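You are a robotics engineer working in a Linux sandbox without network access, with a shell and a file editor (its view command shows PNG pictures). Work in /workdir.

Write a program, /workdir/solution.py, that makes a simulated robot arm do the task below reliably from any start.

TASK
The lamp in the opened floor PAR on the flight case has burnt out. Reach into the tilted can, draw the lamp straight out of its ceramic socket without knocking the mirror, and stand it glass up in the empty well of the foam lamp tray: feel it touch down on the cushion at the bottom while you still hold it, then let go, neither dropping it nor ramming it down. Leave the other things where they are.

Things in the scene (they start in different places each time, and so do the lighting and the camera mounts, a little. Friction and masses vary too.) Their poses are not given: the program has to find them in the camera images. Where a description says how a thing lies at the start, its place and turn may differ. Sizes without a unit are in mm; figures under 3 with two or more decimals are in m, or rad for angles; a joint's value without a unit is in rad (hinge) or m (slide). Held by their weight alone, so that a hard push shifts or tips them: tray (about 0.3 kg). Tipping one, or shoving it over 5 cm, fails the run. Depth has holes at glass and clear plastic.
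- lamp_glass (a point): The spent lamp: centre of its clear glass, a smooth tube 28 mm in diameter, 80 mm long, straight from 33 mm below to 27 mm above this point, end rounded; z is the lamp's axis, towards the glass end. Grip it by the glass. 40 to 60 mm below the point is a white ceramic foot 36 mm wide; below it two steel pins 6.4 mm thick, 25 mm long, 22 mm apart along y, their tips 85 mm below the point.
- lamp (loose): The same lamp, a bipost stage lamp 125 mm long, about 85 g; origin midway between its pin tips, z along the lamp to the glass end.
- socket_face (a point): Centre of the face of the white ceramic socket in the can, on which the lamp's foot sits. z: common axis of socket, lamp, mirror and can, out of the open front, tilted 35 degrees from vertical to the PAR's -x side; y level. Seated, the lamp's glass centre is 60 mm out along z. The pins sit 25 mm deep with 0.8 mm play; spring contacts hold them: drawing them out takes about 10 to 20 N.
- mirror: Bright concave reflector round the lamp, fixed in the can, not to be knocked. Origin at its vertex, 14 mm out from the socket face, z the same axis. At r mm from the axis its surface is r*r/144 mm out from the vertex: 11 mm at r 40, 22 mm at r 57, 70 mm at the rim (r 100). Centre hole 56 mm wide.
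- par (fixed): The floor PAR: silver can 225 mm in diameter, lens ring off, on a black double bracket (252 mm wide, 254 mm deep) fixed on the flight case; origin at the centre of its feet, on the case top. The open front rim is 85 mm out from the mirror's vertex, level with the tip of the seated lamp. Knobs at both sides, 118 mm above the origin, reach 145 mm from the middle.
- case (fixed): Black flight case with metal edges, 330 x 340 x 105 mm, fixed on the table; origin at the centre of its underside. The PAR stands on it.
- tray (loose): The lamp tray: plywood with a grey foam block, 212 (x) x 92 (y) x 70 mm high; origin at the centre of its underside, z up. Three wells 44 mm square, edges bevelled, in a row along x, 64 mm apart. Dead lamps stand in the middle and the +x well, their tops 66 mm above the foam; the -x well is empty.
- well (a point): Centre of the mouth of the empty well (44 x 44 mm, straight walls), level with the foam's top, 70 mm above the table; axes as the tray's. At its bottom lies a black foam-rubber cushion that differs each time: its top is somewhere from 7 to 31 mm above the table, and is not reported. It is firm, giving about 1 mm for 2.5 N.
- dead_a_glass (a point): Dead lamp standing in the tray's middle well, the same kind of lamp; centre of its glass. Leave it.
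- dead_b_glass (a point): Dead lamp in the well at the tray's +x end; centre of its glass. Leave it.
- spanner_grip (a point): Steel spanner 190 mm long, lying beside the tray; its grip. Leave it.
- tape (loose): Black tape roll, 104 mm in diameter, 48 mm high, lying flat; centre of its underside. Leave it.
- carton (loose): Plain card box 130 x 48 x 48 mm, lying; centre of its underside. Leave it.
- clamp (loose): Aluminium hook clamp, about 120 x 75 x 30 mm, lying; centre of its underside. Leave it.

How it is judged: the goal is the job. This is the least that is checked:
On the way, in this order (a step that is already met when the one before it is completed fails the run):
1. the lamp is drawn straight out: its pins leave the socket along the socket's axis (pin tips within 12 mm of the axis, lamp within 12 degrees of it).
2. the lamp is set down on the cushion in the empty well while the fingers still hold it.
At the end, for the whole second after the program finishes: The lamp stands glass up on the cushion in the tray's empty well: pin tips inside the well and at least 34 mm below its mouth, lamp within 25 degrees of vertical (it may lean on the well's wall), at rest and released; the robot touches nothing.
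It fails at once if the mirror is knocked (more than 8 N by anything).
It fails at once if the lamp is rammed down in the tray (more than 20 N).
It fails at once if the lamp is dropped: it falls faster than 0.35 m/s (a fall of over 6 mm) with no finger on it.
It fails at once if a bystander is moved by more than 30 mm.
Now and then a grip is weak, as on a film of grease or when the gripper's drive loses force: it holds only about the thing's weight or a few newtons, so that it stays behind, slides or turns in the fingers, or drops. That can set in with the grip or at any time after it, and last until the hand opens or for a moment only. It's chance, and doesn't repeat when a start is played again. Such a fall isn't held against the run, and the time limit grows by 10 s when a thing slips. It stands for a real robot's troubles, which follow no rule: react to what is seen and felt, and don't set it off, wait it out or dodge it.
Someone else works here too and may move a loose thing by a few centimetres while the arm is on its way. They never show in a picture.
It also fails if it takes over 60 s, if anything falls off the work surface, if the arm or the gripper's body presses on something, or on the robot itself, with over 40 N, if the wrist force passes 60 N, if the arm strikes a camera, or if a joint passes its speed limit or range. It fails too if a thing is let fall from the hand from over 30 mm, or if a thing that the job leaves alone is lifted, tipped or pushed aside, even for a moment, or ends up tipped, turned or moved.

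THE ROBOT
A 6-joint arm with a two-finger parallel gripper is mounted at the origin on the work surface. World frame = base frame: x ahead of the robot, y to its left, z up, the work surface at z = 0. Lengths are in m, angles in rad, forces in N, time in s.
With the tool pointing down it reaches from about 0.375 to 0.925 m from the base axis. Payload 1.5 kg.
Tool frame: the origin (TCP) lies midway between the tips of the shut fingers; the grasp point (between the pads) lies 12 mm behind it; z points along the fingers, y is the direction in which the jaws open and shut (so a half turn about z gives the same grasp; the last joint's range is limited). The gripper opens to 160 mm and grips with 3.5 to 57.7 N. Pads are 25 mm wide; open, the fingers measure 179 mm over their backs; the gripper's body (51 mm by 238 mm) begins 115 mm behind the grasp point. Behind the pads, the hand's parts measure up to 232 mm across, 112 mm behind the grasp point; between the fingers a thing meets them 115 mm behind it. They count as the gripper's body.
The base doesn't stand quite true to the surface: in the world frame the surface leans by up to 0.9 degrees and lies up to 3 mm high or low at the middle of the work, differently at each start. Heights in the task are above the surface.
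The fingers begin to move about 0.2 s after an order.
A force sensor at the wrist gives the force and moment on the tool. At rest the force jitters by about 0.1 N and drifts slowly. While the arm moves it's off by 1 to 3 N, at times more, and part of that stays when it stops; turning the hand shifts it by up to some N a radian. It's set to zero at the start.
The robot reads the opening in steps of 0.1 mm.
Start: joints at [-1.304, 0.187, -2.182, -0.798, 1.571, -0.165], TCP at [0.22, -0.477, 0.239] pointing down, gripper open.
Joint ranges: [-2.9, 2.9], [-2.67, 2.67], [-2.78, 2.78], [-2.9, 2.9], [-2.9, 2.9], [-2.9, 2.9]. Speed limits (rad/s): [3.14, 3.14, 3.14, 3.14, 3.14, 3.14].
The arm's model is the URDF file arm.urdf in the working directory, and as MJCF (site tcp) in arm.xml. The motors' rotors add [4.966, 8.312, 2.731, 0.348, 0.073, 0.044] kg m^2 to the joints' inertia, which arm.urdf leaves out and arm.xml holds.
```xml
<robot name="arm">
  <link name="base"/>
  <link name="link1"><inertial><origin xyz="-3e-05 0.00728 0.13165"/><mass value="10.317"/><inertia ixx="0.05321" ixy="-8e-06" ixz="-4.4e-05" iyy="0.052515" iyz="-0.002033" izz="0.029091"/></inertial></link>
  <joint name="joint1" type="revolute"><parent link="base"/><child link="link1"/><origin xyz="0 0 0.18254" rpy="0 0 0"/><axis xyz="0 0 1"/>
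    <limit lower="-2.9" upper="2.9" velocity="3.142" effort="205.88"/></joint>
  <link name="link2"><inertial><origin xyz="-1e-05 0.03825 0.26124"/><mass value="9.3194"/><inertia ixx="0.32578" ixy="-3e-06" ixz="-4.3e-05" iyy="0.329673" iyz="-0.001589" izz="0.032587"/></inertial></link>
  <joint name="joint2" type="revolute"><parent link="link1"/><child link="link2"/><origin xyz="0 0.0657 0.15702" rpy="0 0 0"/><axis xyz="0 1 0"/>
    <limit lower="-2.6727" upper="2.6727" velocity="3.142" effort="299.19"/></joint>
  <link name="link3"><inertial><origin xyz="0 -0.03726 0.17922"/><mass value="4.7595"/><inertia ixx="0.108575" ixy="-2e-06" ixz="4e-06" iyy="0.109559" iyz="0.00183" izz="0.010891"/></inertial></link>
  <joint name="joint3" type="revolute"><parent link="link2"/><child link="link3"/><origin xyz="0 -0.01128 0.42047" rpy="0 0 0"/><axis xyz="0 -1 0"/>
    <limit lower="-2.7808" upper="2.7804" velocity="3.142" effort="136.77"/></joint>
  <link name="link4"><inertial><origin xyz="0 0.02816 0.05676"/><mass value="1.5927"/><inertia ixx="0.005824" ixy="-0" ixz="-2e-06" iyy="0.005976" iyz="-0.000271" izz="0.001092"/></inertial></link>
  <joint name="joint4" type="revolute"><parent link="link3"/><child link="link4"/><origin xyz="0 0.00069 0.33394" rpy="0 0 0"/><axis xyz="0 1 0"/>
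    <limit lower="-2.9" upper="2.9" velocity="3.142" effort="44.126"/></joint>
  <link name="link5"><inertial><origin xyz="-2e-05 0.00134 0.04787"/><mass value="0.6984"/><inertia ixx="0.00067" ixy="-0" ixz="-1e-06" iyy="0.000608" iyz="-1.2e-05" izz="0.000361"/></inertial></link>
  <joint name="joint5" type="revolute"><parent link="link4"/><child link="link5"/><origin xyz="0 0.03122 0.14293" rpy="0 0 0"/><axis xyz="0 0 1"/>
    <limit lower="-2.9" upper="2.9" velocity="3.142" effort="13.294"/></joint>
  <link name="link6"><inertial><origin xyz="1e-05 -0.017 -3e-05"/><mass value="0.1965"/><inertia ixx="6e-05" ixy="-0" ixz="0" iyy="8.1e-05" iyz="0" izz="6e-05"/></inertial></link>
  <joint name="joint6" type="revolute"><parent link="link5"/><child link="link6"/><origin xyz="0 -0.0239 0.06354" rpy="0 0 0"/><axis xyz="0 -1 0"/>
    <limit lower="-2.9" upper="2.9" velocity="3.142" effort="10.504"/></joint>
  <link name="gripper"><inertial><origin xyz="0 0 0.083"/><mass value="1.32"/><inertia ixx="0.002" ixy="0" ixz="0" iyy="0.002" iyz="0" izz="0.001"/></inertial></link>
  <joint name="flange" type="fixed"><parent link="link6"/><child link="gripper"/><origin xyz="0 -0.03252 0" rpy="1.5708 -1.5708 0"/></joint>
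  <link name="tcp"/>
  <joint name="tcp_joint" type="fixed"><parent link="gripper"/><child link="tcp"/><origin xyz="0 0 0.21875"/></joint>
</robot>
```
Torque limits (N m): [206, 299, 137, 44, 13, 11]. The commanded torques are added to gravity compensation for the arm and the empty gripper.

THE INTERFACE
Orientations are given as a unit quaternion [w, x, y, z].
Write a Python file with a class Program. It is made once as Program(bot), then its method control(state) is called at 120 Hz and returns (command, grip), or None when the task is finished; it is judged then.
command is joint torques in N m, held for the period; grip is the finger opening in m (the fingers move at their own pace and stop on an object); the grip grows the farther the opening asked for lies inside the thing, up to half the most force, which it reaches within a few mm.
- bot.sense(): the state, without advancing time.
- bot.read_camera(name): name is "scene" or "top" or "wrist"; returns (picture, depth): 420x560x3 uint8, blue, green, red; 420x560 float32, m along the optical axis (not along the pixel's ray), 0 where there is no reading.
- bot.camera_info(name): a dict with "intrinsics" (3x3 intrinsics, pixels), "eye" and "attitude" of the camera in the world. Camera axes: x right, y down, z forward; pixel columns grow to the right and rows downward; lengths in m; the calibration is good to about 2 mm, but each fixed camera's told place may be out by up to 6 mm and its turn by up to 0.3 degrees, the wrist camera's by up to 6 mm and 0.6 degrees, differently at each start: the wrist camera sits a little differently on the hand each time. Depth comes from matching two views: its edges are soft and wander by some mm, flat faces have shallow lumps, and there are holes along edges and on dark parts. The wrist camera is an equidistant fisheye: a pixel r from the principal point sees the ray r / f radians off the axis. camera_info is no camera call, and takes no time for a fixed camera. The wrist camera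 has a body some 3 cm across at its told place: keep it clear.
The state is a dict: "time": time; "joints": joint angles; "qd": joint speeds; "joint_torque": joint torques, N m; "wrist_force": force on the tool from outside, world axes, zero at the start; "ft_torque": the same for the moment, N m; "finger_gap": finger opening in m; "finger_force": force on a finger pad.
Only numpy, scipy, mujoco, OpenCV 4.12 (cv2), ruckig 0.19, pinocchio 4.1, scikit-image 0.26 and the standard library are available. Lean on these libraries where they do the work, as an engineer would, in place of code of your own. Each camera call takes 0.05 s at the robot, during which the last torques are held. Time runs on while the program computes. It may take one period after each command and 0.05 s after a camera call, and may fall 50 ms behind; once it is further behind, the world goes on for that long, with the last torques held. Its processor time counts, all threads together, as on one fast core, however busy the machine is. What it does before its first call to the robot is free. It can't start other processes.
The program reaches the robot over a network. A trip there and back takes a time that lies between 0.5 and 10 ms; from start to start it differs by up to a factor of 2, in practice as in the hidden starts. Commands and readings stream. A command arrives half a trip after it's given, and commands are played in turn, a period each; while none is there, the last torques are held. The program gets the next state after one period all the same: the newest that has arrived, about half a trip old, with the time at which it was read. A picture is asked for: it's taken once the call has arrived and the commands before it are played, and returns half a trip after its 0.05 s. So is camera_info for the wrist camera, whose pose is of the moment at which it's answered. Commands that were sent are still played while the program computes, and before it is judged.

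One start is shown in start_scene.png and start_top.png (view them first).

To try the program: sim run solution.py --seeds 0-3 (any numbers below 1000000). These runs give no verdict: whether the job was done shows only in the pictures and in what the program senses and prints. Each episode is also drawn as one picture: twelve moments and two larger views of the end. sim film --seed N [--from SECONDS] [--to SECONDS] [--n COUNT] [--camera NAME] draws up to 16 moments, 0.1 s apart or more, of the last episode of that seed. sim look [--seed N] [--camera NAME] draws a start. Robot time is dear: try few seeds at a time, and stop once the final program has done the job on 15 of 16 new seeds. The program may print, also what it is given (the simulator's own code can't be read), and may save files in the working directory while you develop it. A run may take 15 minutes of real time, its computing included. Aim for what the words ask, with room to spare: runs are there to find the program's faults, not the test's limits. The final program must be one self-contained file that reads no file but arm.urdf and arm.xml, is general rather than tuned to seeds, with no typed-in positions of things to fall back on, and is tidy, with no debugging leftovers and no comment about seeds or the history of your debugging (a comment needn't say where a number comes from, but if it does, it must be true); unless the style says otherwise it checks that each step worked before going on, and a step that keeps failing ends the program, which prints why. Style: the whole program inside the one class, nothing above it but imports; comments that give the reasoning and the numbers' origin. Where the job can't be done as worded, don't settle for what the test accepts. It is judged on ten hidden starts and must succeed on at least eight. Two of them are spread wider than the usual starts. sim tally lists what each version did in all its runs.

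View /workdir/start_scene.png

View /workdir/start_top.png

```bash
cd /workdir; ls -la; cat arm.xml; sim --help; sim run --help; nproc; python3 -V
```

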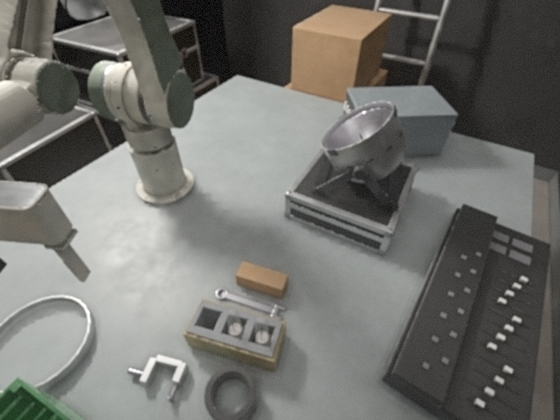

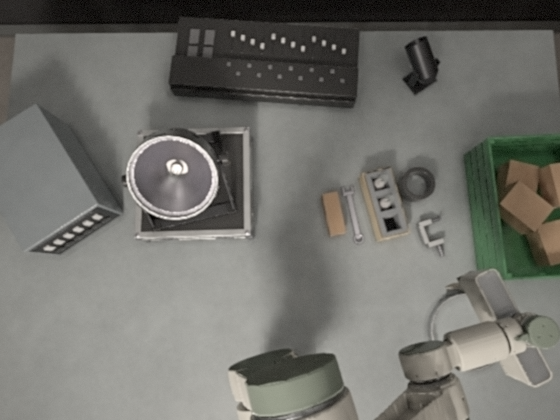

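```text
total 628
drwxr-xr-x  3 agent agent   4096 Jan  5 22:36 .
drwxr-xr-x 23 root  root    4096 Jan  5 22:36 ..
-rw-r--r--  1 agent agent   3054 Jan  1  1970 arm.urdf
-rw-r--r--  1 agent agent   2090 Jan  1  1970 arm.xml
drwxr-xr-x  2 agent agent   4096 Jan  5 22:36 pics
-rw-r--r--  1 agent agent 326442 Jan  1  1970 start_scene.png
-rw-r--r--  1 agent agent 291218 Jan  1  1970 start_top.png
<mujoco model="arm">
  <compiler angle="radian" eulerseq="XYZ"/>
  <worldbody>
    <body name="link1" pos="0 0 0.18254" euler="0 0 0">
      <joint name="joint1" axis="0 0 1" range="-2.9 2.9" armature="4.97"/>
      <inertial pos="-3e-05 0.00728 0.13165" mass="10.317" fullinertia="0.05321 0.052515 0.029091 -8e-06 -4.4e-05 -0.002033"/>
      <body name="link2" pos="0 0.0657 0.15702" euler="0 0 0">
        <joint name="joint2" axis="0 1 0" range="-2.6727 2.6727" armature="8.31"/>
        <inertial pos="-1e-05 0.03825 0.26124" mass="9.3194" fullinertia="0.32578 0.329673 0.032587 -3e-06 -4.3e-05 -0.001589"/>
        <body name="link3" pos="0 -0.01128 0.42047" euler="0 0 0">
          <joint name="joint3" axis="0 -1 0" range="-2.7808 2.7804" armature="2.73"/>
          <inertial pos="0 -0.03726 0.17922" mass="4.7595" fullinertia="0.108575 0.109559 0.010891 -2e-06 4e-06 0.00183"/>
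          <body name="link4" pos="0 0.00069 0.33394" euler="0 0 0">
            <joint name="joint4" axis="0 1 0" range="-2.9 2.9" armature="0.348"/>
            <inertial pos="0 0.02816 0.05676" mass="1.5927" fullinertia="0.005824 0.005976 0.001092 -0 -2e-06 -0.000271"/>
            <body name="link5" pos="0 0.03122 0.14293" euler="0 0 0">
              <joint name="joint5" axis="0 0 1" range="-2.9 2.9" armature="0.0732"/>
              <inertial pos="-2e-05 0.00134 0.04787" mass="0.6984" fullinertia="0.00067 0.000608 0.000361 -0 -1e-06 -1.2e-05"/>
              <body name="link6" pos="0 -0.0239 0.06354" euler="0 0 0">
                <joint name="joint6" axis="0 -1 0" range="-2.9 2.9" armature="0.0437"/>
                <inertial pos="1e-05 -0.017 -3e-05" mass="0.1965" fullinertia="6e-05 8.1e-05 6e-05 -0 0 0"/>
                <body name="gripper" pos="0 -0.03252 0" euler="1.5708 -1.5708 0">
                  <inertial pos="0 0 0.083" mass="1.32" diaginertia="0.002 0.002 0.001"/>
                  <site name="tcp" pos="0 0 0.21875"/>
                </body>
              </body>
            </body>
          </body>
        </body>
      </body>
    </body>
  </worldbody>
</mujoco>usage: sim [-h] {run,look,film,tally} ...

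positional arguments:
  {run,look,film,tally}

options:
  -h, --help            show this help message and exit
usage: sim run [-h] [--seeds SEEDS] [--film] program

positional arguments:
  program

options:
  -h, --help     show this help message and exit
  --seeds SEEDS
  --film
4
Python 3.13.15
```

```bash
cd /workdir; mkdir -p dev; cat > dev/cap.py <<'E'
import numpy as np, pickle, time, os
class Program:
    def __init__(s, bot):
        s.bot=bot
        d={}
        print(bot.sense())
        for n in ['scene','top','wrist']:
            d[n]=(bot.read_camera(n),bot.camera_info(n))
            print(n,d[n][1])
        d['state']=bot.sense()
        k=int(d['top'][1]['eye'][0]*1e7)%100000
        pickle.dump(d,open(f'cap_{k}.pkl','wb'))
        print(k,d['state'])
    def control(s,st):
        return None
E
sim run dev/cap.py --seeds 0-3; ls . pics; sim look --help; sim film --help
```

```text
seed 0: ran (1.45 s)
  peaks (forces smoothed over 0.04 s; joint_speed as a share of its limit): {'wrist_N': 1.89, 'joint_speed': 0.03}
  printed:
    {'time': 0.0, 'joints': array([-1.30416009,  0.19247132, -2.19002209, -0.79136678,  1.57079716,
           -0.16520259]), 'qd': array([ 1.30619131e-03, -7.55300027e-04, -2.63762634e-03, -1.09301501e-03,
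           -2.17352906e-03, -8.53734039e-05]), 'joint_torque': array([-1.62723524e-01, -3.17444633e+01,  2.03205538e+01, -5.35556311e+00,
           -1.73066887e-03,  2.20032130e-03]), 'wrist_force': array([0., 0., 0.]), 'ft_torque': array([-3.61136903e-05, -5.08131160e-04,  3.07373823e-04]), 'finger_force': 0.0, 'finger_gap': 0.1599}
    scene {'intrinsics': array([[317.43468593,   0.        , 281.54793817],
           [  0.        , 317.43468593, 208.57761708],
           [  0.        ,   0.        ,   1.        ]]), 'eye': array([ 0.76391355, -0.54309323,  0.77321376]), 'attitude': array([-0.36114777,  0.90128279,  0.22280732, -0.0872841 ])}
    top {'intrinsics': array([[417.08207679,   0.        , 285.90320958],
           [  0.        , 417.08207679, 212.73008894],
           [  0.        ,   0.        ,   1.        ]]), 'eye': array([ 0.30217614, -0.04278567,  1.28811491]), 'attitude': array([ 0.06533822, -0.70148474,  0.70704123, -0.06117814])}
    wrist {'intrinsics': array([[325.1922621 ,   0.        , 279.34348989],
           [  0.        , 325.1922621 , 210.29858111],
           [  0.        ,   0.        ,   1.        ]]), 'eye': array([ 0.23182346, -0.54550509,  0.42775795]), 'attitude': array([-0.02478889, -0.21235474,  0.96988209,  0.11670349])}
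    21761 {'time': 0.15, 'joints': array([-1.30415724,  0.19249049, -2.19006548, -0.79132544,  1.57080464,
           -0.16519986]), 'qd': array([-4.83888666e-05,  8.88476202e-04, -6.58457563e-04, -1.35596419e-03,
            2.23160218e-03,  1.23190802e-03]), 'joint_torque': array([-1.67562295e-01, -3.06152729e+01,  1.97515523e+01, -5.26103683e+00,
            1.91176722e-03,  1.09395697e-02]), 'wrist_force': array([ 0.01254906,  0.09027074, -0.08554657]), 'ft_torque': array([ 0.00477245,  0.00200372, -0.00116056]), 'finger_force': 0.0, 'finger_gap': 0.1599}
seed 1: ran (1.45 s)
  peaks (forces smoothed over 0.04 s; joint_speed as a share of its limit): {'wrist_N': 1.9, 'joint_speed': 0.03}
  printed:
    {'time': 0.0, 'joints': array([-1.30430175,  0.19251415, -2.18998186, -0.79138132,  1.57070008,
           -0.16519822]), 'qd': array([-0.00049029,  0.00051121, -0.00225447, -0.00012156,  0.00282493,
            0.00218133]), 'joint_torque': array([ 3.57197777e-01, -3.19930651e+01,  2.02238820e+01, -5.34393850e+00,
            2.74133441e-02,  4.94903636e-03]), 'wrist_force': array([0., 0., 0.]), 'ft_torque': array([0.00588953, 0.00392613, 0.00221924]), 'finger_force': 0.0, 'finger_gap': 0.1599}
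    scene {'intrinsics': array([[317.43468593,   0.        , 281.54793817],
           [  0.        , 317.43468593, 208.57761708],
           [  0.        ,   0.        ,   1.        ]]), 'eye': array([ 0.77562305, -0.55743078,  0.73345613]), 'attitude': array([-0.38344688,  0.89363097,  0.21335009, -0.09420144])}
    top {'intrinsics': array([[417.08207679,   0.        , 285.90320958],
           [  0.        , 417.08207679, 212.73008894],
           [  0.        ,   0.        ,   1.        ]]), 'eye': array([ 0.30058618, -0.02038304,  1.30898531]), 'attitude': array([ 0.06252215, -0.69724223,  0.71146322, -0.06135424])}
    wrist {'intrinsics': array([[325.1922621 ,   0.        , 279.34348989],
           [  0.        , 325.1922621 , 210.29858111],
           [  0.        ,   0.        ,   1.        ]]), 'eye': array([ 0.23174394, -0.5455576 ,  0.4277632 ]), 'attitude': array([-0.02482883, -0.2122801 ,  0.96989831,  0.11669599])}
    5861 {'time': 0.15, 'joints': array([-1.30429973,  0.19252986, -2.19002262, -0.79133615,  1.57070543,
           -0.16519761]), 'qd': array([-0.00019639,  0.00108219,  0.00048885, -0.00027327,  0.00162361,
           -0.00090561]), 'joint_torque': array([ 3.54860831e-01, -3.08467122e+01,  1.96526572e+01, -5.25290336e+00,
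            3.00495806e-02, -9.67317924e-03]), 'wrist_force': array([-0.01308231,  0.13006354, -0.04740499]), 'ft_torque': array([0.00901004, 0.00134159, 0.00228041]), 'finger_force': 0.0, 'finger_gap': 0.1599}
seed 2: ran (1.45 s)
  peaks (forces smoothed over 0.04 s; joint_speed as a share of its limit): {'wrist_N': 1.89, 'joint_speed': 0.03}
  printed:
    {'time': 0.0, 'joints': array([-1.30412324,  0.19246338, -2.19003198, -0.79136422,  1.57081902,
           -0.16519781]), 'qd': array([-0.00081423, -0.0011108 ,  0.00161613,  0.00092577,  0.00156606,
           -0.00199561]), 'joint_torque': array([-2.83228328e-01, -3.17024009e+01,  2.03410742e+01, -5.35783988e+00,
           -6.71388042e-03, -3.83864192e-03]), 'wrist_force': array([0., 0., 0.]), 'ft_torque': array([-9.04109535e-05,  8.55619904e-04,  6.45217367e-04]), 'finger_force': 0.0, 'finger_gap': 0.1599}
    scene {'intrinsics': array([[317.43468593,   0.        , 281.54793817],
           [  0.        , 317.43468593, 208.57761708],
           [  0.        ,   0.        ,   1.        ]]), 'eye': array([ 0.78101094, -0.53835232,  0.75551696]), 'attitude': array([-0.35781145,  0.90174163,  0.22349058, -0.09426009])}
    top {'intrinsics': array([[417.08207679,   0.        , 285.90320958],
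           [  0.        , 417.08207679, 212.73008894],
           [  0.        ,   0.        ,   1.        ]]), 'eye': array([ 0.29230504, -0.01815063,  1.31086467]), 'attitude': array([-0.05994887,  0.70962737, -0.69839944,  0.07122745])}
    wrist {'intrinsics': array([[325.1922621 ,   0.        , 279.34348989],
           [  0.        , 325.1922621 , 210.29858111],
           [  0.        ,   0.        ,   1.        ]]), 'eye': array([ 0.23185253, -0.54548371,  0.42776169]), 'attitude': array([-0.02477954, -0.21237198,  0.96987842,  0.11670464])}
    23050 {'time': 0.15, 'joints': array([-1.30412319,  0.19248023, -2.19007251, -0.79132092,  1.57082682,
           -0.1652009 ]), 'qd': array([-0.00134408, -0.00069308, -0.00183059, -0.0020746 ,  0.00051791,
           -0.00080817]), 'joint_torque': array([-2.93181814e-01, -3.05635225e+01,  1.97726667e+01, -5.26434498e+00,
           -1.14245624e-02, -3.16974436e-03]), 'wrist_force': array([-0.12720254, -0.08346652, -0.20258208]), 'ft_torque': array([ 0.00099057, -0.00152057,  0.0009944 ]), 'finger_force': 0.0, 'finger_gap': 0.1599}
seed 3: ran (1.45 s)
  peaks (forces smoothed over 0.04 s; joint_speed as a share of its limit): {'wrist_N': 1.88, 'joint_speed': 0.03}
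  printed:
    {'time': 0.0, 'joints': array([-1.30407325,  0.19252834, -2.18996766, -0.79138425,  1.57089358,
           -0.16520026]), 'qd': array([-0.00124214,  0.00135118,  0.00024818,  0.00144302, -0.00052095,
           -0.00138555]), 'joint_torque': array([-4.75129986e-01, -3.20919347e+01,  2.01835069e+01, -5.33512766e+00,
           -2.09009388e-02, -6.75612864e-04]), 'wrist_force': array([0., 0., 0.]), 'ft_torque': array([-0.0046365 ,  0.0007262 ,  0.00353452]), 'finger_force': 0.0, 'finger_gap': 0.1599}
    scene {'intrinsics': array([[317.43468593,   0.        , 281.54793817],
           [  0.        , 317.43468593, 208.57761708],
           [  0.        ,   0.        ,   1.        ]]), 'eye': array([ 0.77090215, -0.54919135,  0.76148574]), 'attitude': array([-0.35900143,  0.90080916,  0.22899946, -0.08497107])}
    top {'intrinsics': array([[417.08207679,   0.        , 285.90320958],
           [  0.        , 417.08207679, 212.73008894],
           [  0.        ,   0.        ,   1.        ]]), 'eye': array([ 0.28928978, -0.02695857,  1.30745393]), 'attitude': array([-0.06372723,  0.71244904, -0.69666781,  0.05485594])}
    wrist {'intrinsics': array([[325.1922621 ,   0.        , 279.34348989],
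           [  0.        , 325.1922621 , 210.29858111],
           [  0.        ,   0.        ,   1.        ]]), 'eye': array([ 0.23188681, -0.54550443,  0.42776136]), 'attitude': array([-0.02474691, -0.21240069,  0.96987404,  0.11669572])}
    92897 {'time': 0.15, 'joints': array([-1.30407184,  0.19254461, -2.19000819, -0.79134293,  1.57089474,
           -0.16519978]), 'qd': array([ 0.00166592, -0.00181882,  0.00131809, -0.00185259, -0.00055006,
            0.00012622]), 'joint_torque': array([-4.69213611e-01, -3.09351871e+01,  1.96216921e+01, -5.25572620e+00,
           -1.66916374e-02,  2.09379326e-03]), 'wrist_force': array([-0.14905977, -0.03880193, -0.09042641]), 'ft_torque': array([ 0.00258024,  0.00079876, -0.00333749]), 'finger_force': 0.0, 'finger_gap': 0.1599}
4 run
.:
arm.urdf
arm.xml
cap_21761.pkl
cap_23050.pkl
cap_5861.pkl
cap_92897.pkl
dev
pics
start_scene.png
start_top.png

pics:
usage: sim look [-h] [--seed SEED] [--camera CAMERA]

options:
  -h, --help       show this help message and exit
  --seed SEED
  --camera CAMERA
usage: sim film [-h] [--seed SEED] [--from START] [--to STOP] [--n N]
                [--camera CAMERA]

options:
  -h, --help       show this help message and exit
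  --seed SEED
  --from START
  --to STOP
  --n N
  --camera CAMERA
```

```bash
cd /workdir; mv cap_21761.pkl dev/c0.pkl; mv cap_5861.pkl dev/c1.pkl; mv cap_23050.pkl dev/c2.pkl; mv cap_92897.pkl dev/c3.pkl
cat > dev/u.py <<'E'
import numpy as np, pickle, cv2, mujoco
from scipy.spatial.transform import Rotation as Rot
np.set_printoptions(precision=4,suppress=True,linewidth=150)
def R_(q): return Rot.from_quat(q,scalar_first=True).as_matrix()
def cloud(depth,info,fish=False):
    K=info['intrinsics']; v,u=np.mgrid[:420,:560]
    x=(u-K[0,2])/K[0,0]; y=(v-K[1,2])/K[1,1]
    if fish:
        r=np.hypot(x,y)+1e-9; k=np.tan(r)/r; x=x*k;y=y*k
    P=np.stack([x,y,np.ones_like(x)],-1)*depth[...,None]
    return P@R_(info['attitude']).T+info['eye']
def col(z,lo,hi,valid):
    im=cv2.applyColorMap(np.uint8(np.clip((z-lo)/(hi-lo),0,1)*255),cv2.COLORMAP_TURBO); im[~valid]=0; return im
m=mujoco.MjModel.from_xml_path('/workdir/arm.xml'); dd=mujoco.MjData(m)
def fk(q):
    dd.qpos[:]=q; mujoco.mj_kinematics(m,dd); return dd.site_xpos[0].copy(), dd.site_xmat[0].reshape(3,3).copy()
E
cd dev; cat > v.py <<'E'
from u import *
rows=[]
for i in range(4):
    d=pickle.load(open(f'c{i}.pkl','rb'))
    r=[]
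    for n in ['top','scene']:
        (im,de),info=d[n]
        P=cloud(de,info)
        r+=[im,col(P[...,2],-.02,.4,de>0)]
    rows.append(np.hstack(r))
    p,R=fk(d['state']['joints']); info=d['wrist'][1]
    print(R.T@(info['eye']-p)); print(R.T@R_(info['attitude']))
print(p,R)
cv2.imwrite('a.png',np.vstack(rows))
(im,de),info=d['wrist']
cv2.imwrite('b.png',np.hstack([im,col(cloud(de,info,True)[...,2],-.02,.1,de>0)]))
E
python3 v.py
```

View /workdir/dev/a.png

View /workdir/dev/b.png

```text
[ 0.0702  0.0182 -0.1986]
[[-0.0009 -0.9761 -0.2173]
 [ 1.     -0.0013  0.0016]
 [-0.0019 -0.2173  0.9761]]
[ 0.0702  0.0182 -0.1986]
[[-0.0009 -0.9761 -0.2173]
 [ 1.     -0.0013  0.0016]
 [-0.0019 -0.2173  0.9761]]
[ 0.0702  0.0182 -0.1986]
[[-0.0009 -0.9761 -0.2173]
 [ 1.     -0.0013  0.0016]
 [-0.0019 -0.2173  0.9761]]
[ 0.0702  0.0182 -0.1986]
[[-0.0009 -0.9761 -0.2173]
 [ 1.     -0.0013  0.0016]
 [-0.0019 -0.2173  0.9761]]
[ 0.218  -0.4703  0.2307] [[ 0.4186 -0.9082 -0.0053]
 [-0.908  -0.4186  0.0197]
 [-0.0201 -0.0035 -0.9998]]
```

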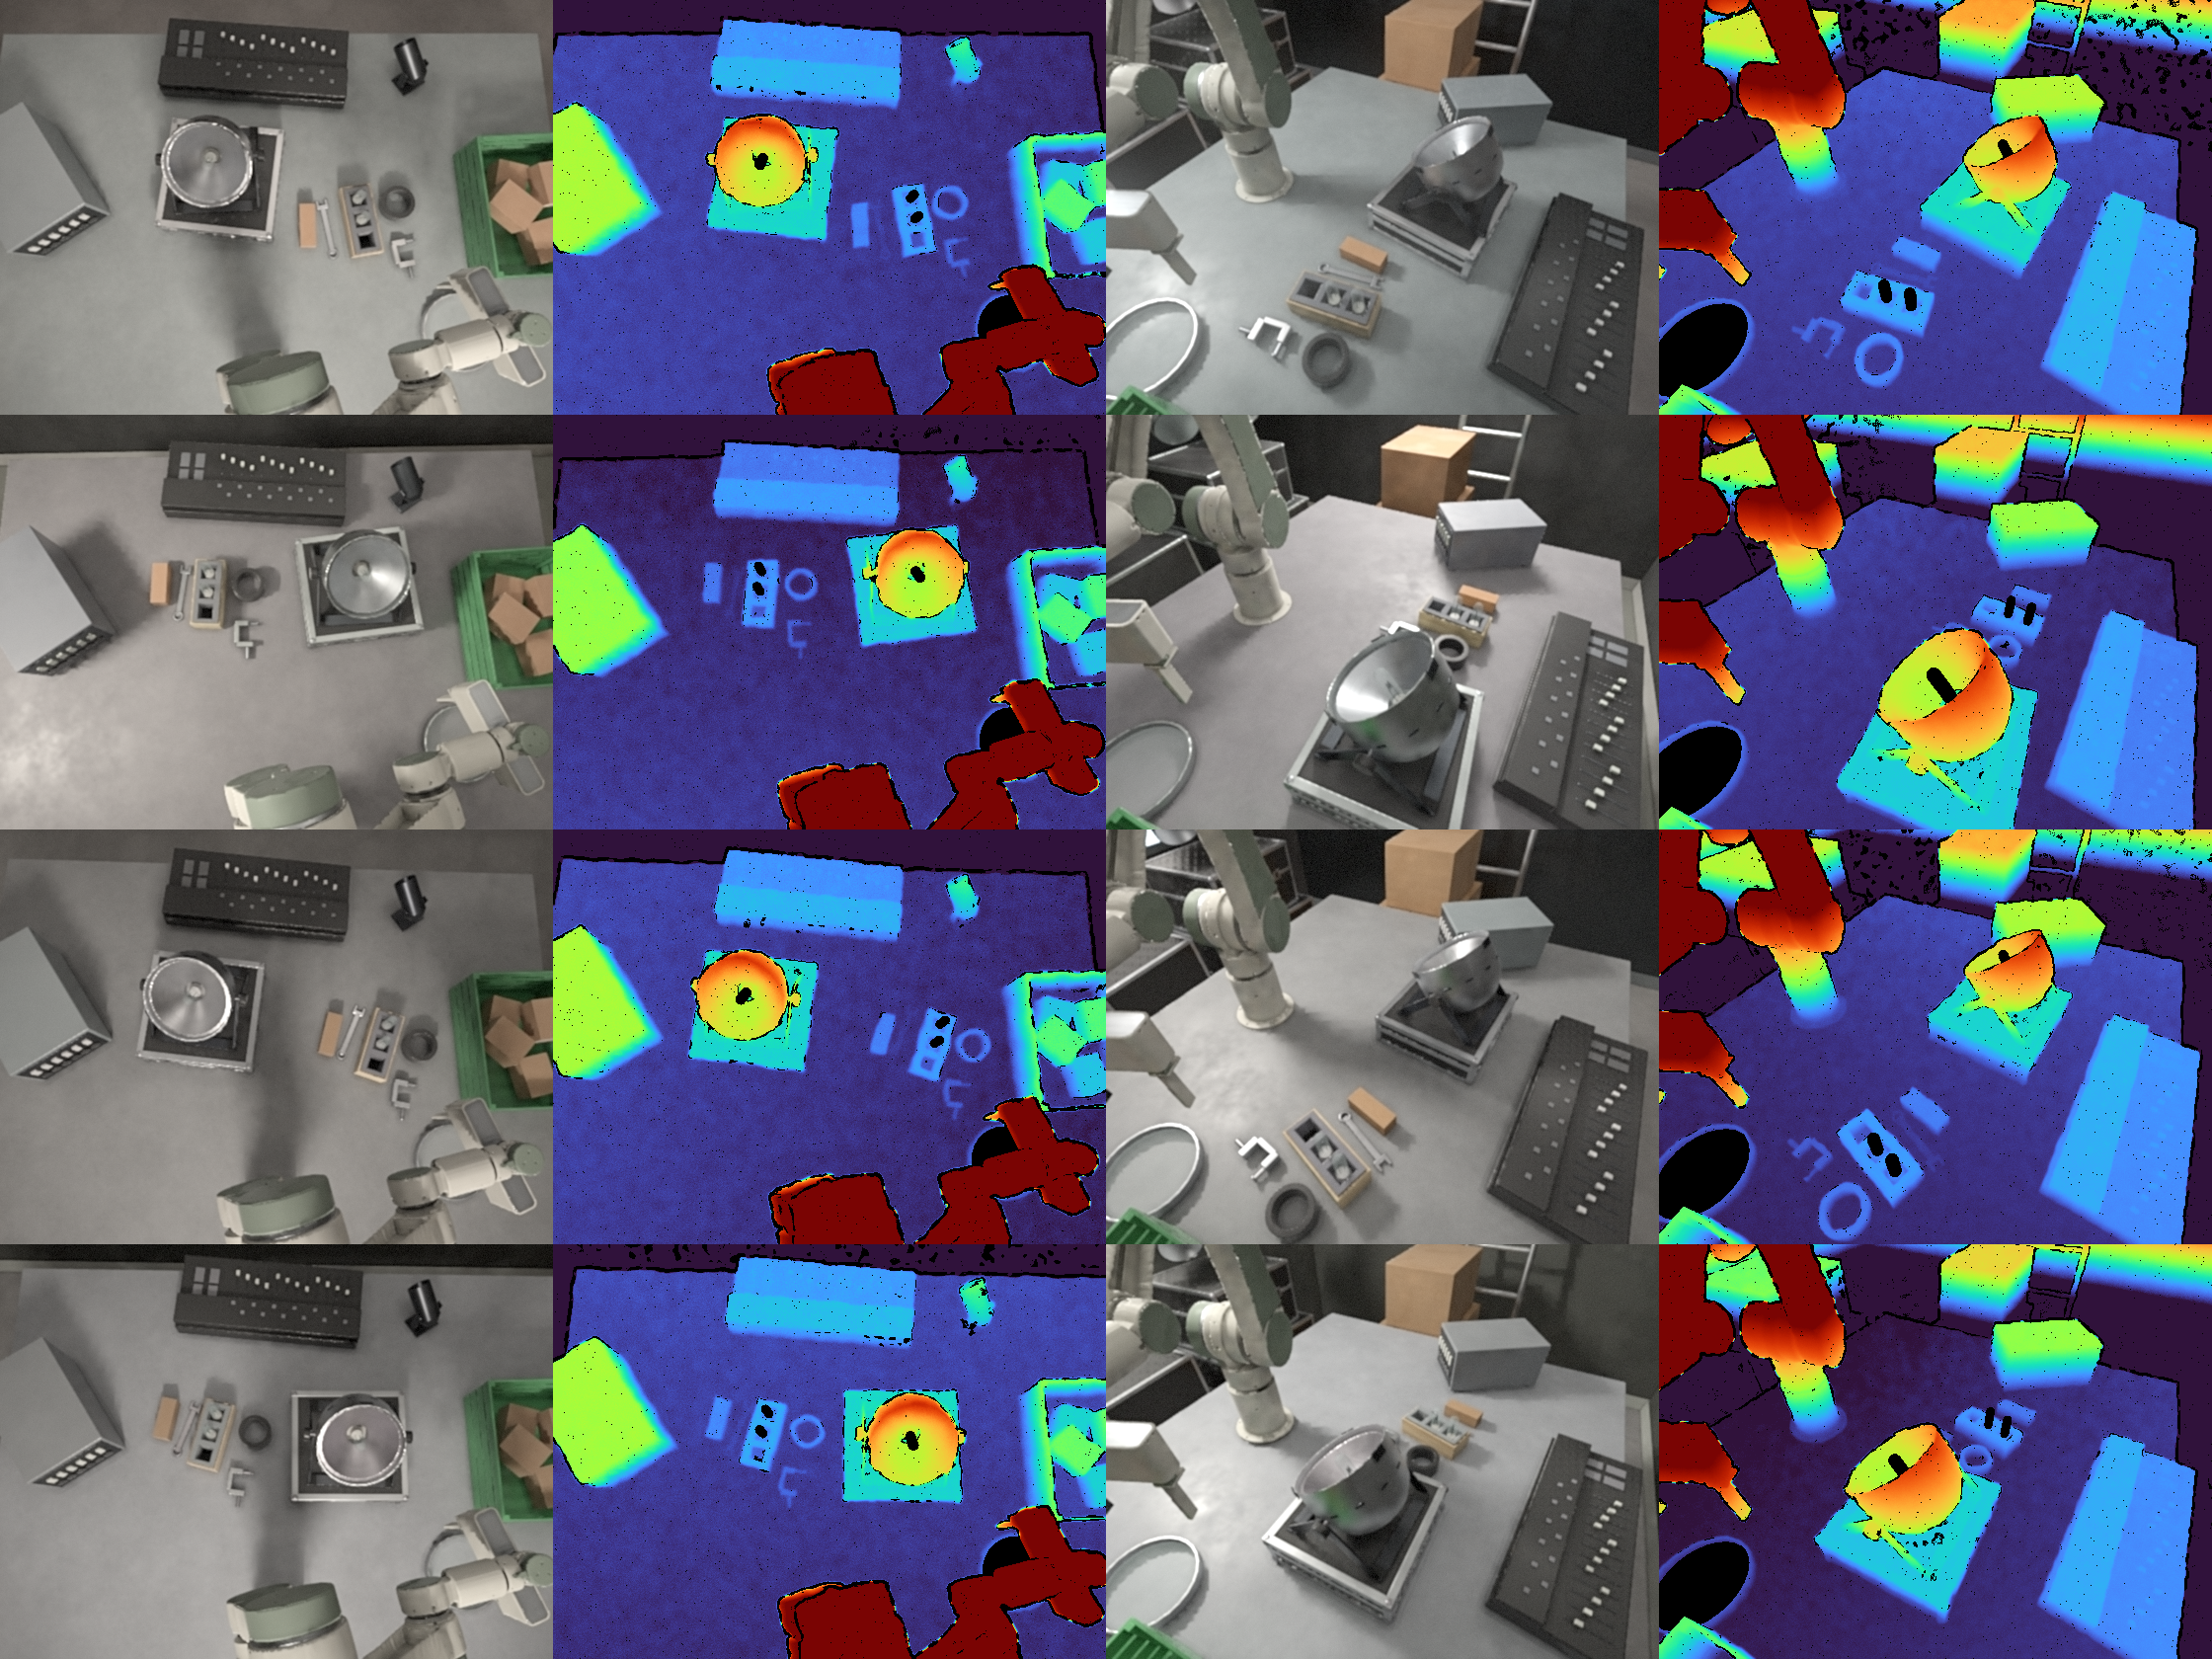

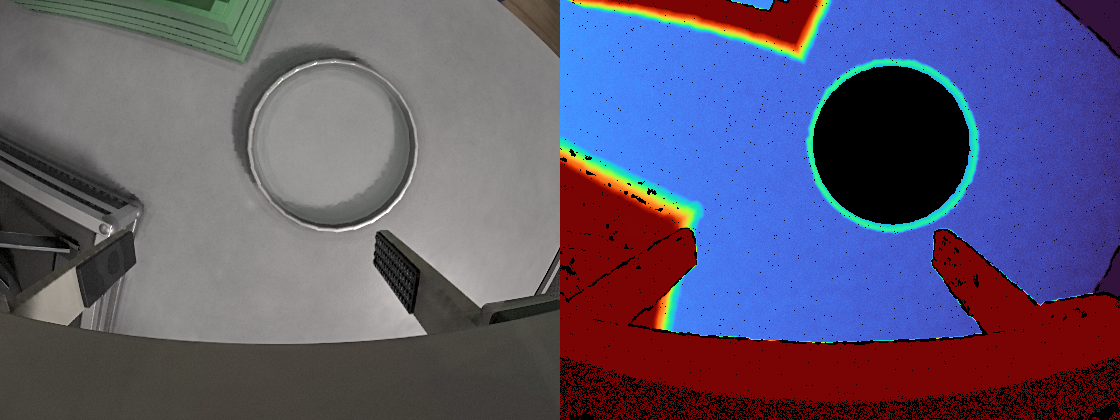

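```bash
cd /workdir/dev; cat > t1.py <<'E'
from u import *
from scipy.optimize import least_squares
from skimage.feature import peak_local_max
import time
ims=[]
for i in range(4):
    d=pickle.load(open(f'c{i}.pkl','rb'))
    (im,de),info=d['top']
    P=cloud(de,info)[de>0]
    Q=P[::10]; Q=Q[(abs(Q[:,2])<.03)&(np.hypot(Q[:,0],Q[:,1])<1)]
    c=np.zeros(3)
    for tol in (.03,.012,.006,.004):
        A=np.c_[Q[:,:2],np.ones(len(Q))]; k=abs(A@c-Q[:,2])<tol; c=np.linalg.lstsq(A[k],Q[k,2])[0]
    print('plane',c,np.std(A[k]@c-Q[k,2]))
    h=P[:,2]-P[:,:2]@c[:2]-c[2]
    cell=.005; ij=np.floor((P[:,:2]-[0,-1])/cell).astype(int); ok=(ij>=0).all(1)&(ij<[200,400]).all(1)
    H=np.full((200,400),-1.); np.maximum.at(H,tuple(ij[ok].T),h[ok])
    ims.append(col(H,0,.4,H>-1))
    M=cv2.morphologyEx(np.uint8((H>.16)&(H<.42)),cv2.MORPH_CLOSE,np.ones((11,11)))
    D=cv2.distanceTransform(M,cv2.DIST_L2,5)*cell
    for pk in peak_local_max(D,min_distance=12,threshold_abs=.06):
        xy=(pk+.5)*cell+[0,-1]
        S=P[(np.hypot(*(P[:,:2]-xy).T)<.09)&(h>.16)&(h<.42)][::3]
        g=np.linalg.lstsq(np.c_[S[:,:2]-xy,np.ones(len(S))],S[:,2])[0]
        yaw=np.arctan2(g[1],g[0])
        def ax(y,t): return np.array([-np.sin(t)*np.cos(y),-np.sin(t)*np.sin(y),np.cos(t)])
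        def res(x):
            a=ax(x[3],x[4]); e=S-x[:3]; z=e@a; r2=(e*e).sum(1)-z*z
            return (z-r2/.144)/np.sqrt(1+4*r2/.144**2)
        x0=np.r_[np.r_[xy,g[2]]-.03*ax(yaw,.61),yaw,.61]
        t=time.time(); r=least_squares(res,x0,loss='cauchy',f_scale=.003)
        print(xy,D[tuple(pk)],r.x,'h',r.x[2]-r.x[:2]@c[:2]-c[2],(abs(r.fun)<.004).mean(),np.median(abs(r.fun)),time.time()-t)
cv2.imwrite('a.png',cv2.resize(np.vstack([np.hstack(ims[:2]),np.hstack(ims[2:])]),None,fx=2.5,fy=2.5,interpolation=0))
E
python3 t1.py
```

View /workdir/dev/a.png

```text
plane [-0.0013  0.0096  0.0041] 0.0020260036118347753
[0.6175 0.1475] 0.10499998 [0.64   0.1615 0.2166 0.1222 0.5533] h 0.21175571485865852 0.838466803559206 0.0017301589210607826 0.009207010269165039
[0.5525 0.6375] 0.09896898 [34.9118 92.9643  3.3735  1.2144  1.5648] h 2.524795361060641 0.9191564147627417 0.0015115238426523792 0.2371218204498291
plane [-0.0136  0.0039  0.0011] 0.002063532678061152
[0.5425 0.6575] 0.11092248 [ 75.3231 -46.9596   1.0372   2.5744  -1.5401] h 2.239478502236342 0.9119555143651529 0.0015622930571380566 0.24344325065612793
[ 0.6225 -0.2375] 0.10586048 [ 0.647  -0.2417  0.205   0.0402  0.5699] h 0.2136238138470329 0.8560885608856088 0.0015834737291270922 0.00846552848815918
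plane [ 0.0053  0.0108 -0.0024] 0.002076396171713498
[0.6125 0.2025] 0.11092248 [ 0.6254  0.2112  0.2152 -0.0867  0.5637] h 0.2120492630389024 0.8406015037593985 0.0016236542649936331 0.009675979614257812
[0.5525 0.6425] 0.10295348 [ 57.6586 -58.0653   1.9439  -0.7988   1.5502] h 2.2694819345280224 0.9000884173297966 0.0015473567073210155 0.255603551864624
plane [ 0.0148  0.0005 -0.0028] 0.0020673627619486705
[0.5525 0.6625] 0.12093797 [  2.8002 -67.8338   1.8892  -1.5371   1.5498] h 1.8866325363845133 0.9257884972170687 0.0015348772146057562 0.24575281143188477
[ 0.5175 -0.2075] 0.116844974 [ 0.5298 -0.2099  0.2153 -0.0302  0.5648] h 0.21026210350798458 0.8096960926193922 0.0017173414734739357 0.008373737335205078
```

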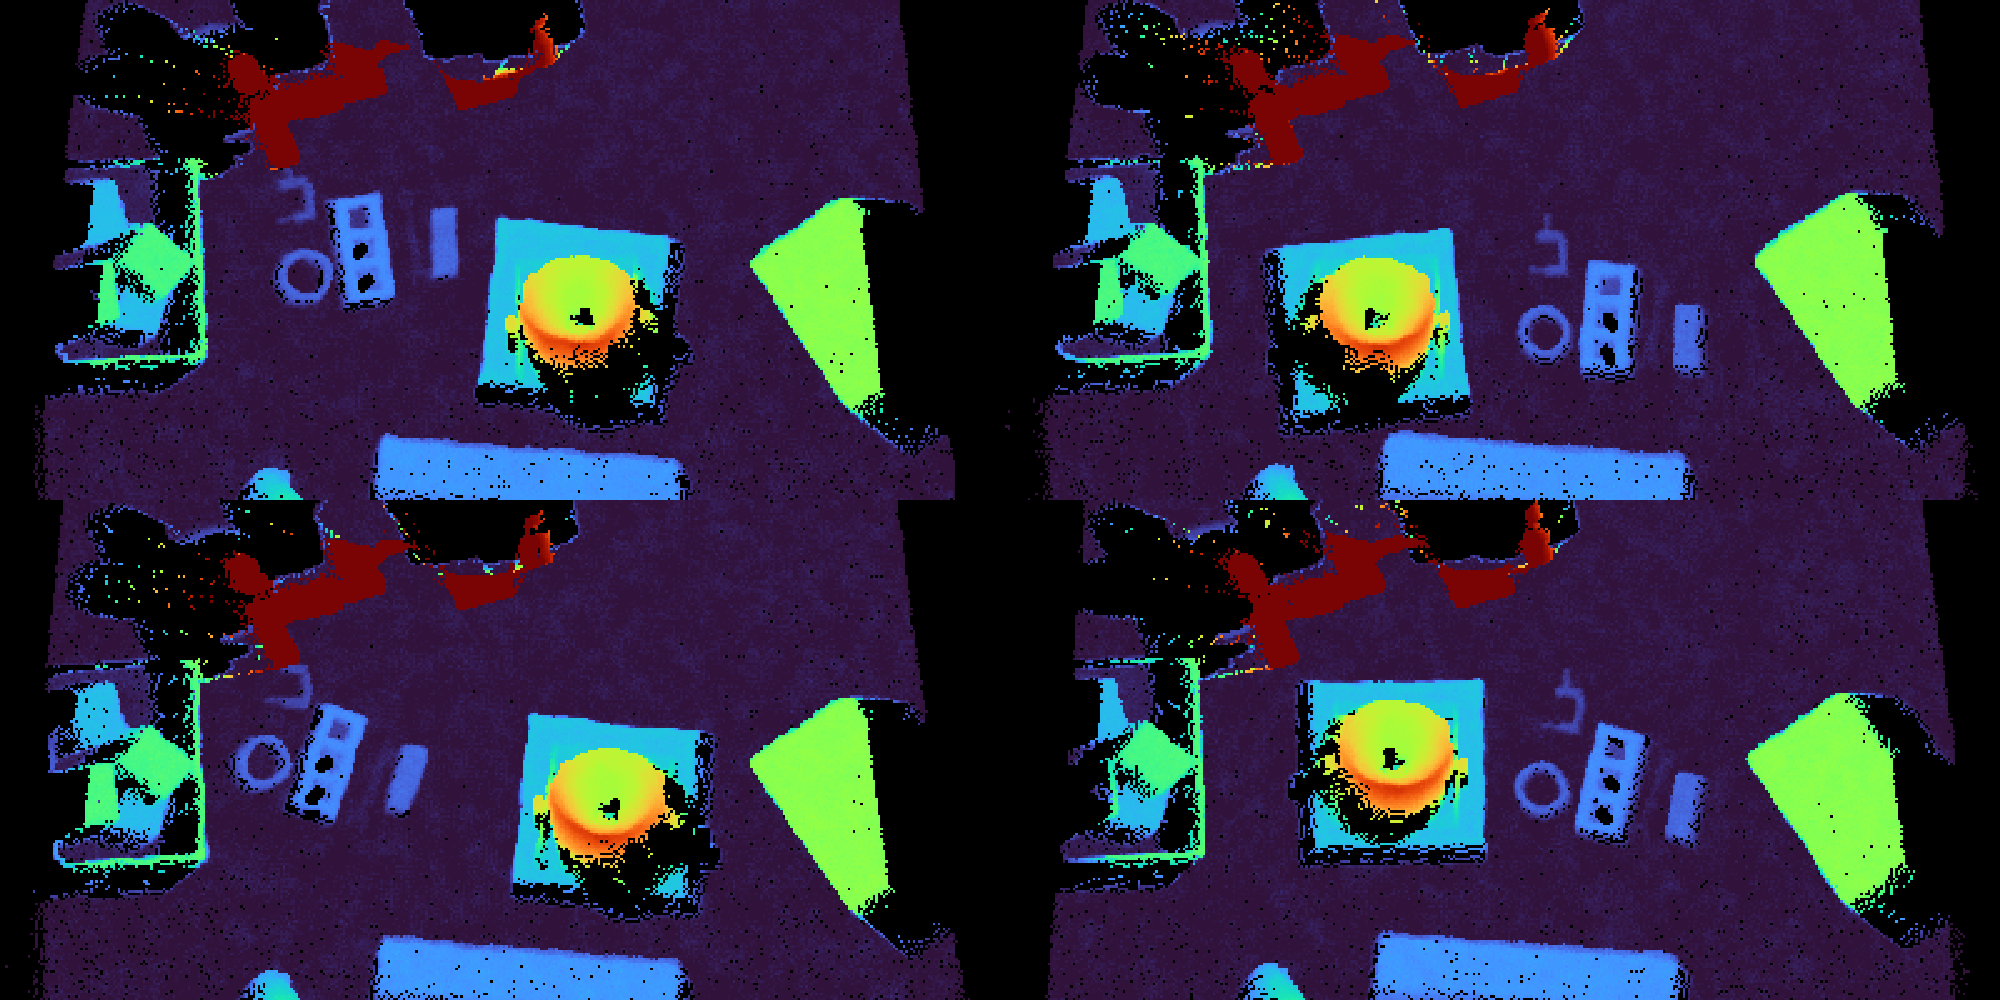

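```bash
cd /workdir/dev; cat > g1.py <<'E'
import pickle
import cv2
import mujoco
import numpy as np
from scipy.optimize import least_squares
from scipy.spatial.transform import Rotation
from skimage.feature import peak_local_max


class Program:
    DT=1/120
    TILT=np.radians(35)
    def __init__(self, bot):
        self.model=mujoco.MjModel.from_xml_path('arm.xml'); self.data=mujoco.MjData(self.model)
        self.bot=bot
        self.state=bot.sense()
        self.q=self.state['joints'].copy(); self.qd=np.zeros(6); self.qprev=self.q.copy()
        self.integral=np.zeros(6); self.grip=.16
        self.log=[]; self.shots={}
        self.task=self.job()
    def control(self,state):
        self.state=state
        try: next(self.task)
        except StopIteration:
            k=int(self.bot.camera_info('top')['eye'][0]*1e7)%100000
            pickle.dump((self.log,self.shots),open(f'g_{k}.pkl','wb')); print(k)
            return None
        qd=(self.q-self.qprev)/self.DT; qdd=(qd-self.qd)/self.DT
        e=self.qprev-state['joints']; ed=self.qd-state['qd']
        self.qprev=self.q.copy(); self.qd=qd
        m,d=self.model,self.data
        d.qpos[:]=state['joints']; d.qvel[:]=qd; m.opt.gravity[:]=0; mujoco.mj_forward(m,d)
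        w=18.
        self.integral+=e*self.DT*4
        acc=qdd+w*w*(e+self.integral)+1.6*w*ed
        tau=np.zeros(6); mujoco.mj_mulM(m,d,tau,acc); tau+=d.qfrc_bias
        self.log.append((state,self.q.copy(),qd,tau))
        return tau,self.grip
    def fk(self,q):
        self.data.qpos[:]=q; mujoco.mj_kinematics(self.model,self.data)
        return self.data.site_xpos[0].copy(), self.data.site_xmat[0].reshape(3,3).copy()
    def ik(self,p,R,q):
        q=q.copy(); J=np.zeros((6,6))
        for _ in range(100):
            p0,R0=self.fk(q)
            e=np.r_[p-p0,cv2.Rodrigues(R@R0.T)[0].ravel()]
            if e@e<1e-14: break
            mujoco.mj_comPos(self.model,self.data); mujoco.mj_jacSite(self.model,self.data,J[:3],J[3:],0)
            s=J.T@np.linalg.solve(J@J.T+1e-6*np.eye(6),e); q+=s*min(1,.3/abs(s).max())
        return q
    def wait(self,t):
        for _ in range(round(t/self.DT)): yield
    def movej(self,q):
        q0=self.q.copy(); dq=abs(q-q0)
        T=max((1.875*dq/np.array([1.5,1.5,1.5,2,2,2.4])).max(),np.sqrt(5.77*dq/np.array([4,4,4,8,8,12])).max(),.2)
        n=int(T/self.DT)+1
        for s in np.arange(1,n+1)/n:
            self.q=q0+(q-q0)*s**3*(10-15*s+6*s*s); yield
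    def movel(self,p,R,v=.3):
        p0,R0=self.fk(self.q); w=Rotation.from_matrix(R@R0.T).as_rotvec(); L=np.linalg.norm(p-p0)
        T=max(1.875*L/v,np.sqrt(5.77*L/1.5),1.875*np.linalg.norm(w)/1.2,.2); n=int(T/self.DT)+1
        for s in np.arange(1,n+1)/n:
            s=s**3*(10-15*s+6*s*s)
            self.q=self.ik(p0+s*(p-p0),cv2.Rodrigues(w*s)[0]@R0,self.q); yield
    def cloud(self,name,tag):
        im,depth=self.bot.read_camera(name); info=self.bot.camera_info(name)
        self.shots[tag]=(im,depth,info,self.state)
        K=info['intrinsics']; v,u=np.mgrid[:420,:560]
        x=(u-K[0,2])/K[0,0]; y=(v-K[1,2])/K[1,1]
        if name=='wrist':
            r=np.hypot(x,y)+1e-9; k=np.tan(r)/r; x=x*k;y=y*k
        P=np.stack([x,y,np.ones_like(x)],-1)*depth[...,None]
        return (P@Rotation.from_quat(info['attitude'],scalar_first=True).as_matrix().T+info['eye'])[depth>0]
    def job(self):
        yield from self.wait(.1)
        P=self.cloud('top','top'); yield
        Q=P[::10]; Q=Q[(abs(Q[:,2])<.03)&(np.hypot(Q[:,0],Q[:,1])<1)]
        c=np.zeros(3)
        for tol in (.03,.012,.006,.004):
            A=np.c_[Q[:,:2],np.ones(len(Q))]; k=abs(A@c-Q[:,2])<tol; c=np.linalg.lstsq(A[k],Q[k,2])[0]
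        h=P[:,2]-P[:,:2]@c[:2]-c[2]
        cell=.005; ij=np.floor((P[:,:2]-[0,-1])/cell).astype(int); ok=(ij>=0).all(1)&(ij<[200,400]).all(1)
        H=np.full((200,400),-1.); np.maximum.at(H,tuple(ij[ok].T),h[ok])
        M=cv2.morphologyEx(np.uint8((H>.16)&(H<.42)),cv2.MORPH_CLOSE,np.ones((11,11)))
        D=cv2.distanceTransform(M,cv2.DIST_L2,5)*cell
        def ax(y,t=self.TILT): return np.array([-np.sin(t)*np.cos(y),-np.sin(t)*np.sin(y),np.cos(t)])
        best=[]
        for pk in peak_local_max(D,min_distance=12,threshold_abs=.06):
            xy=(pk+.5)*cell+[0,-1]
            S=P[(np.hypot(*(P[:,:2]-xy).T)<.09)&(h>.16)&(h<.42)][::3]
            g=np.linalg.lstsq(np.c_[S[:,:2]-xy,np.ones(len(S))],S[:,2])[0]
            yaw=np.arctan2(g[1],g[0])
            def res(x):
                a=ax(x[3]); e=S-x[:3]; z=e@a; r2=(e*e).sum(1)-z*z
                return (z-r2/.144)/np.sqrt(1+4*r2/.144**2)
            r=least_squares(res,np.r_[np.r_[xy,g[2]]-.03*ax(yaw),yaw],loss='cauchy',f_scale=.003,max_nfev=20)
            if np.linalg.norm(r.x[:2]-xy)<.06: best.append(((abs(r.fun)<.004).mean(),r.x))
            yield
        x=max(best,key=lambda b:b[0])[1]; print(best)
        M=cv2.morphologyEx(np.uint8(abs(H-.07)<.012),cv2.MORPH_CLOSE,np.ones((3,3)))
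        M=cv2.morphologyEx(M,cv2.MORPH_OPEN,np.ones((3,3)))
        rs=[cv2.minAreaRect(k) for k in cv2.findContours(M,cv2.RETR_EXTERNAL,cv2.CHAIN_APPROX_NONE)[0]]
        r=min(rs,key=lambda r:abs(max(r[1])-42)+abs(min(r[1])-18)); print(r)
        tray=(np.array(r[0][::-1])+.5)*cell+[0,-1]
        a=ax(x[3]); y=np.array([np.sin(x[3]),-np.cos(x[3]),0]); R=np.c_[np.cross(y,-a),y,-a]
        p0,R0=self.fk(self.q)
        yield from self.movej(self.ik(np.r_[p0[:2],.42],R0,self.q))
        qv=self.ik(x[:3]+.17*a,R,np.array([np.arctan2(x[1],x[0]),0,-2,-.5,1.57,0])); print(qv)
        for i,roll in enumerate([-1.5,1.5,0]):
            yield from self.movej(qv+[0,0,0,0,0,roll]); yield from self.wait(.3)
            self.cloud('wrist',f'm{i}'); yield
        self.grip=.06
        yield from self.movel(x[:3]+.11*a,R); yield from self.wait(1.)
        self.cloud('wrist','m3'); yield
        yield from self.movel(x[:3]+.22*a,R)
        Rd=np.diag([1.,-1,-1])
        yield from self.movej(self.ik(np.r_[tray-[.064,0],.40],Rd,self.q))
        self.grip=.16
        yield from self.movel(np.r_[tray-[.064,0],.19],Rd); yield from self.wait(.3)
        self.cloud('wrist','t0'); yield
        self.grip=.028; yield from self.wait(1.5)
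        self.cloud('wrist','t1'); yield
        self.cloud('scene','s1'); yield
        self.cloud('top','top1'); yield
        yield from self.movel(np.r_[tray-[.064,0],.16],Rd,.02); yield from self.wait(.5)
E
cd ..; sim run dev/g1.py --seeds 0-1; mv g_*.pkl dev; ls pics
```

```text
seed 0: ran (18.78 s, 0.11 s of it while the program computed)
  peaks (forces smoothed over 0.04 s; joint_speed as a share of its limit): {'wrist_N': 3.21, 'joint_speed': 0.77}
  printed:
    [(np.float64(0.8372252747252747), array([0.64617236, 0.16037135, 0.21972686, 0.09314163]))]
    ((145.25, 98.75), (41.43646240234375, 19.516149520874023), 81.8698959350586)
    [ 0.12589232  0.16363573 -2.44963074 -1.65308295  1.55200984  0.02682728]
    21761
seed 1: ran (18.67 s, 0.06 s of it while the program computed)
  peaks (forces smoothed over 0.04 s; joint_speed as a share of its limit): {'wrist_N': 3.21, 'joint_speed': 0.77}
  printed:
    [(np.float64(0.8571428571428571), array([ 0.65121212, -0.24139262,  0.20741176,  0.04248081]))]
    ((242.25137329101562, 125.7237548828125), (18.868621826171875, 41.574039459228516), 3.012787342071533)
    [-0.75192476  0.19412303 -2.32345294 -1.40291548  1.99238751 -0.69516117]
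    5861
seed 0 drawn, picture: /workdir/pics/film_6_0.png
seed 1 drawn, picture: /workdir/pics/film_6_1.png
2 run
film_6_0.png
film_6_1.png
```

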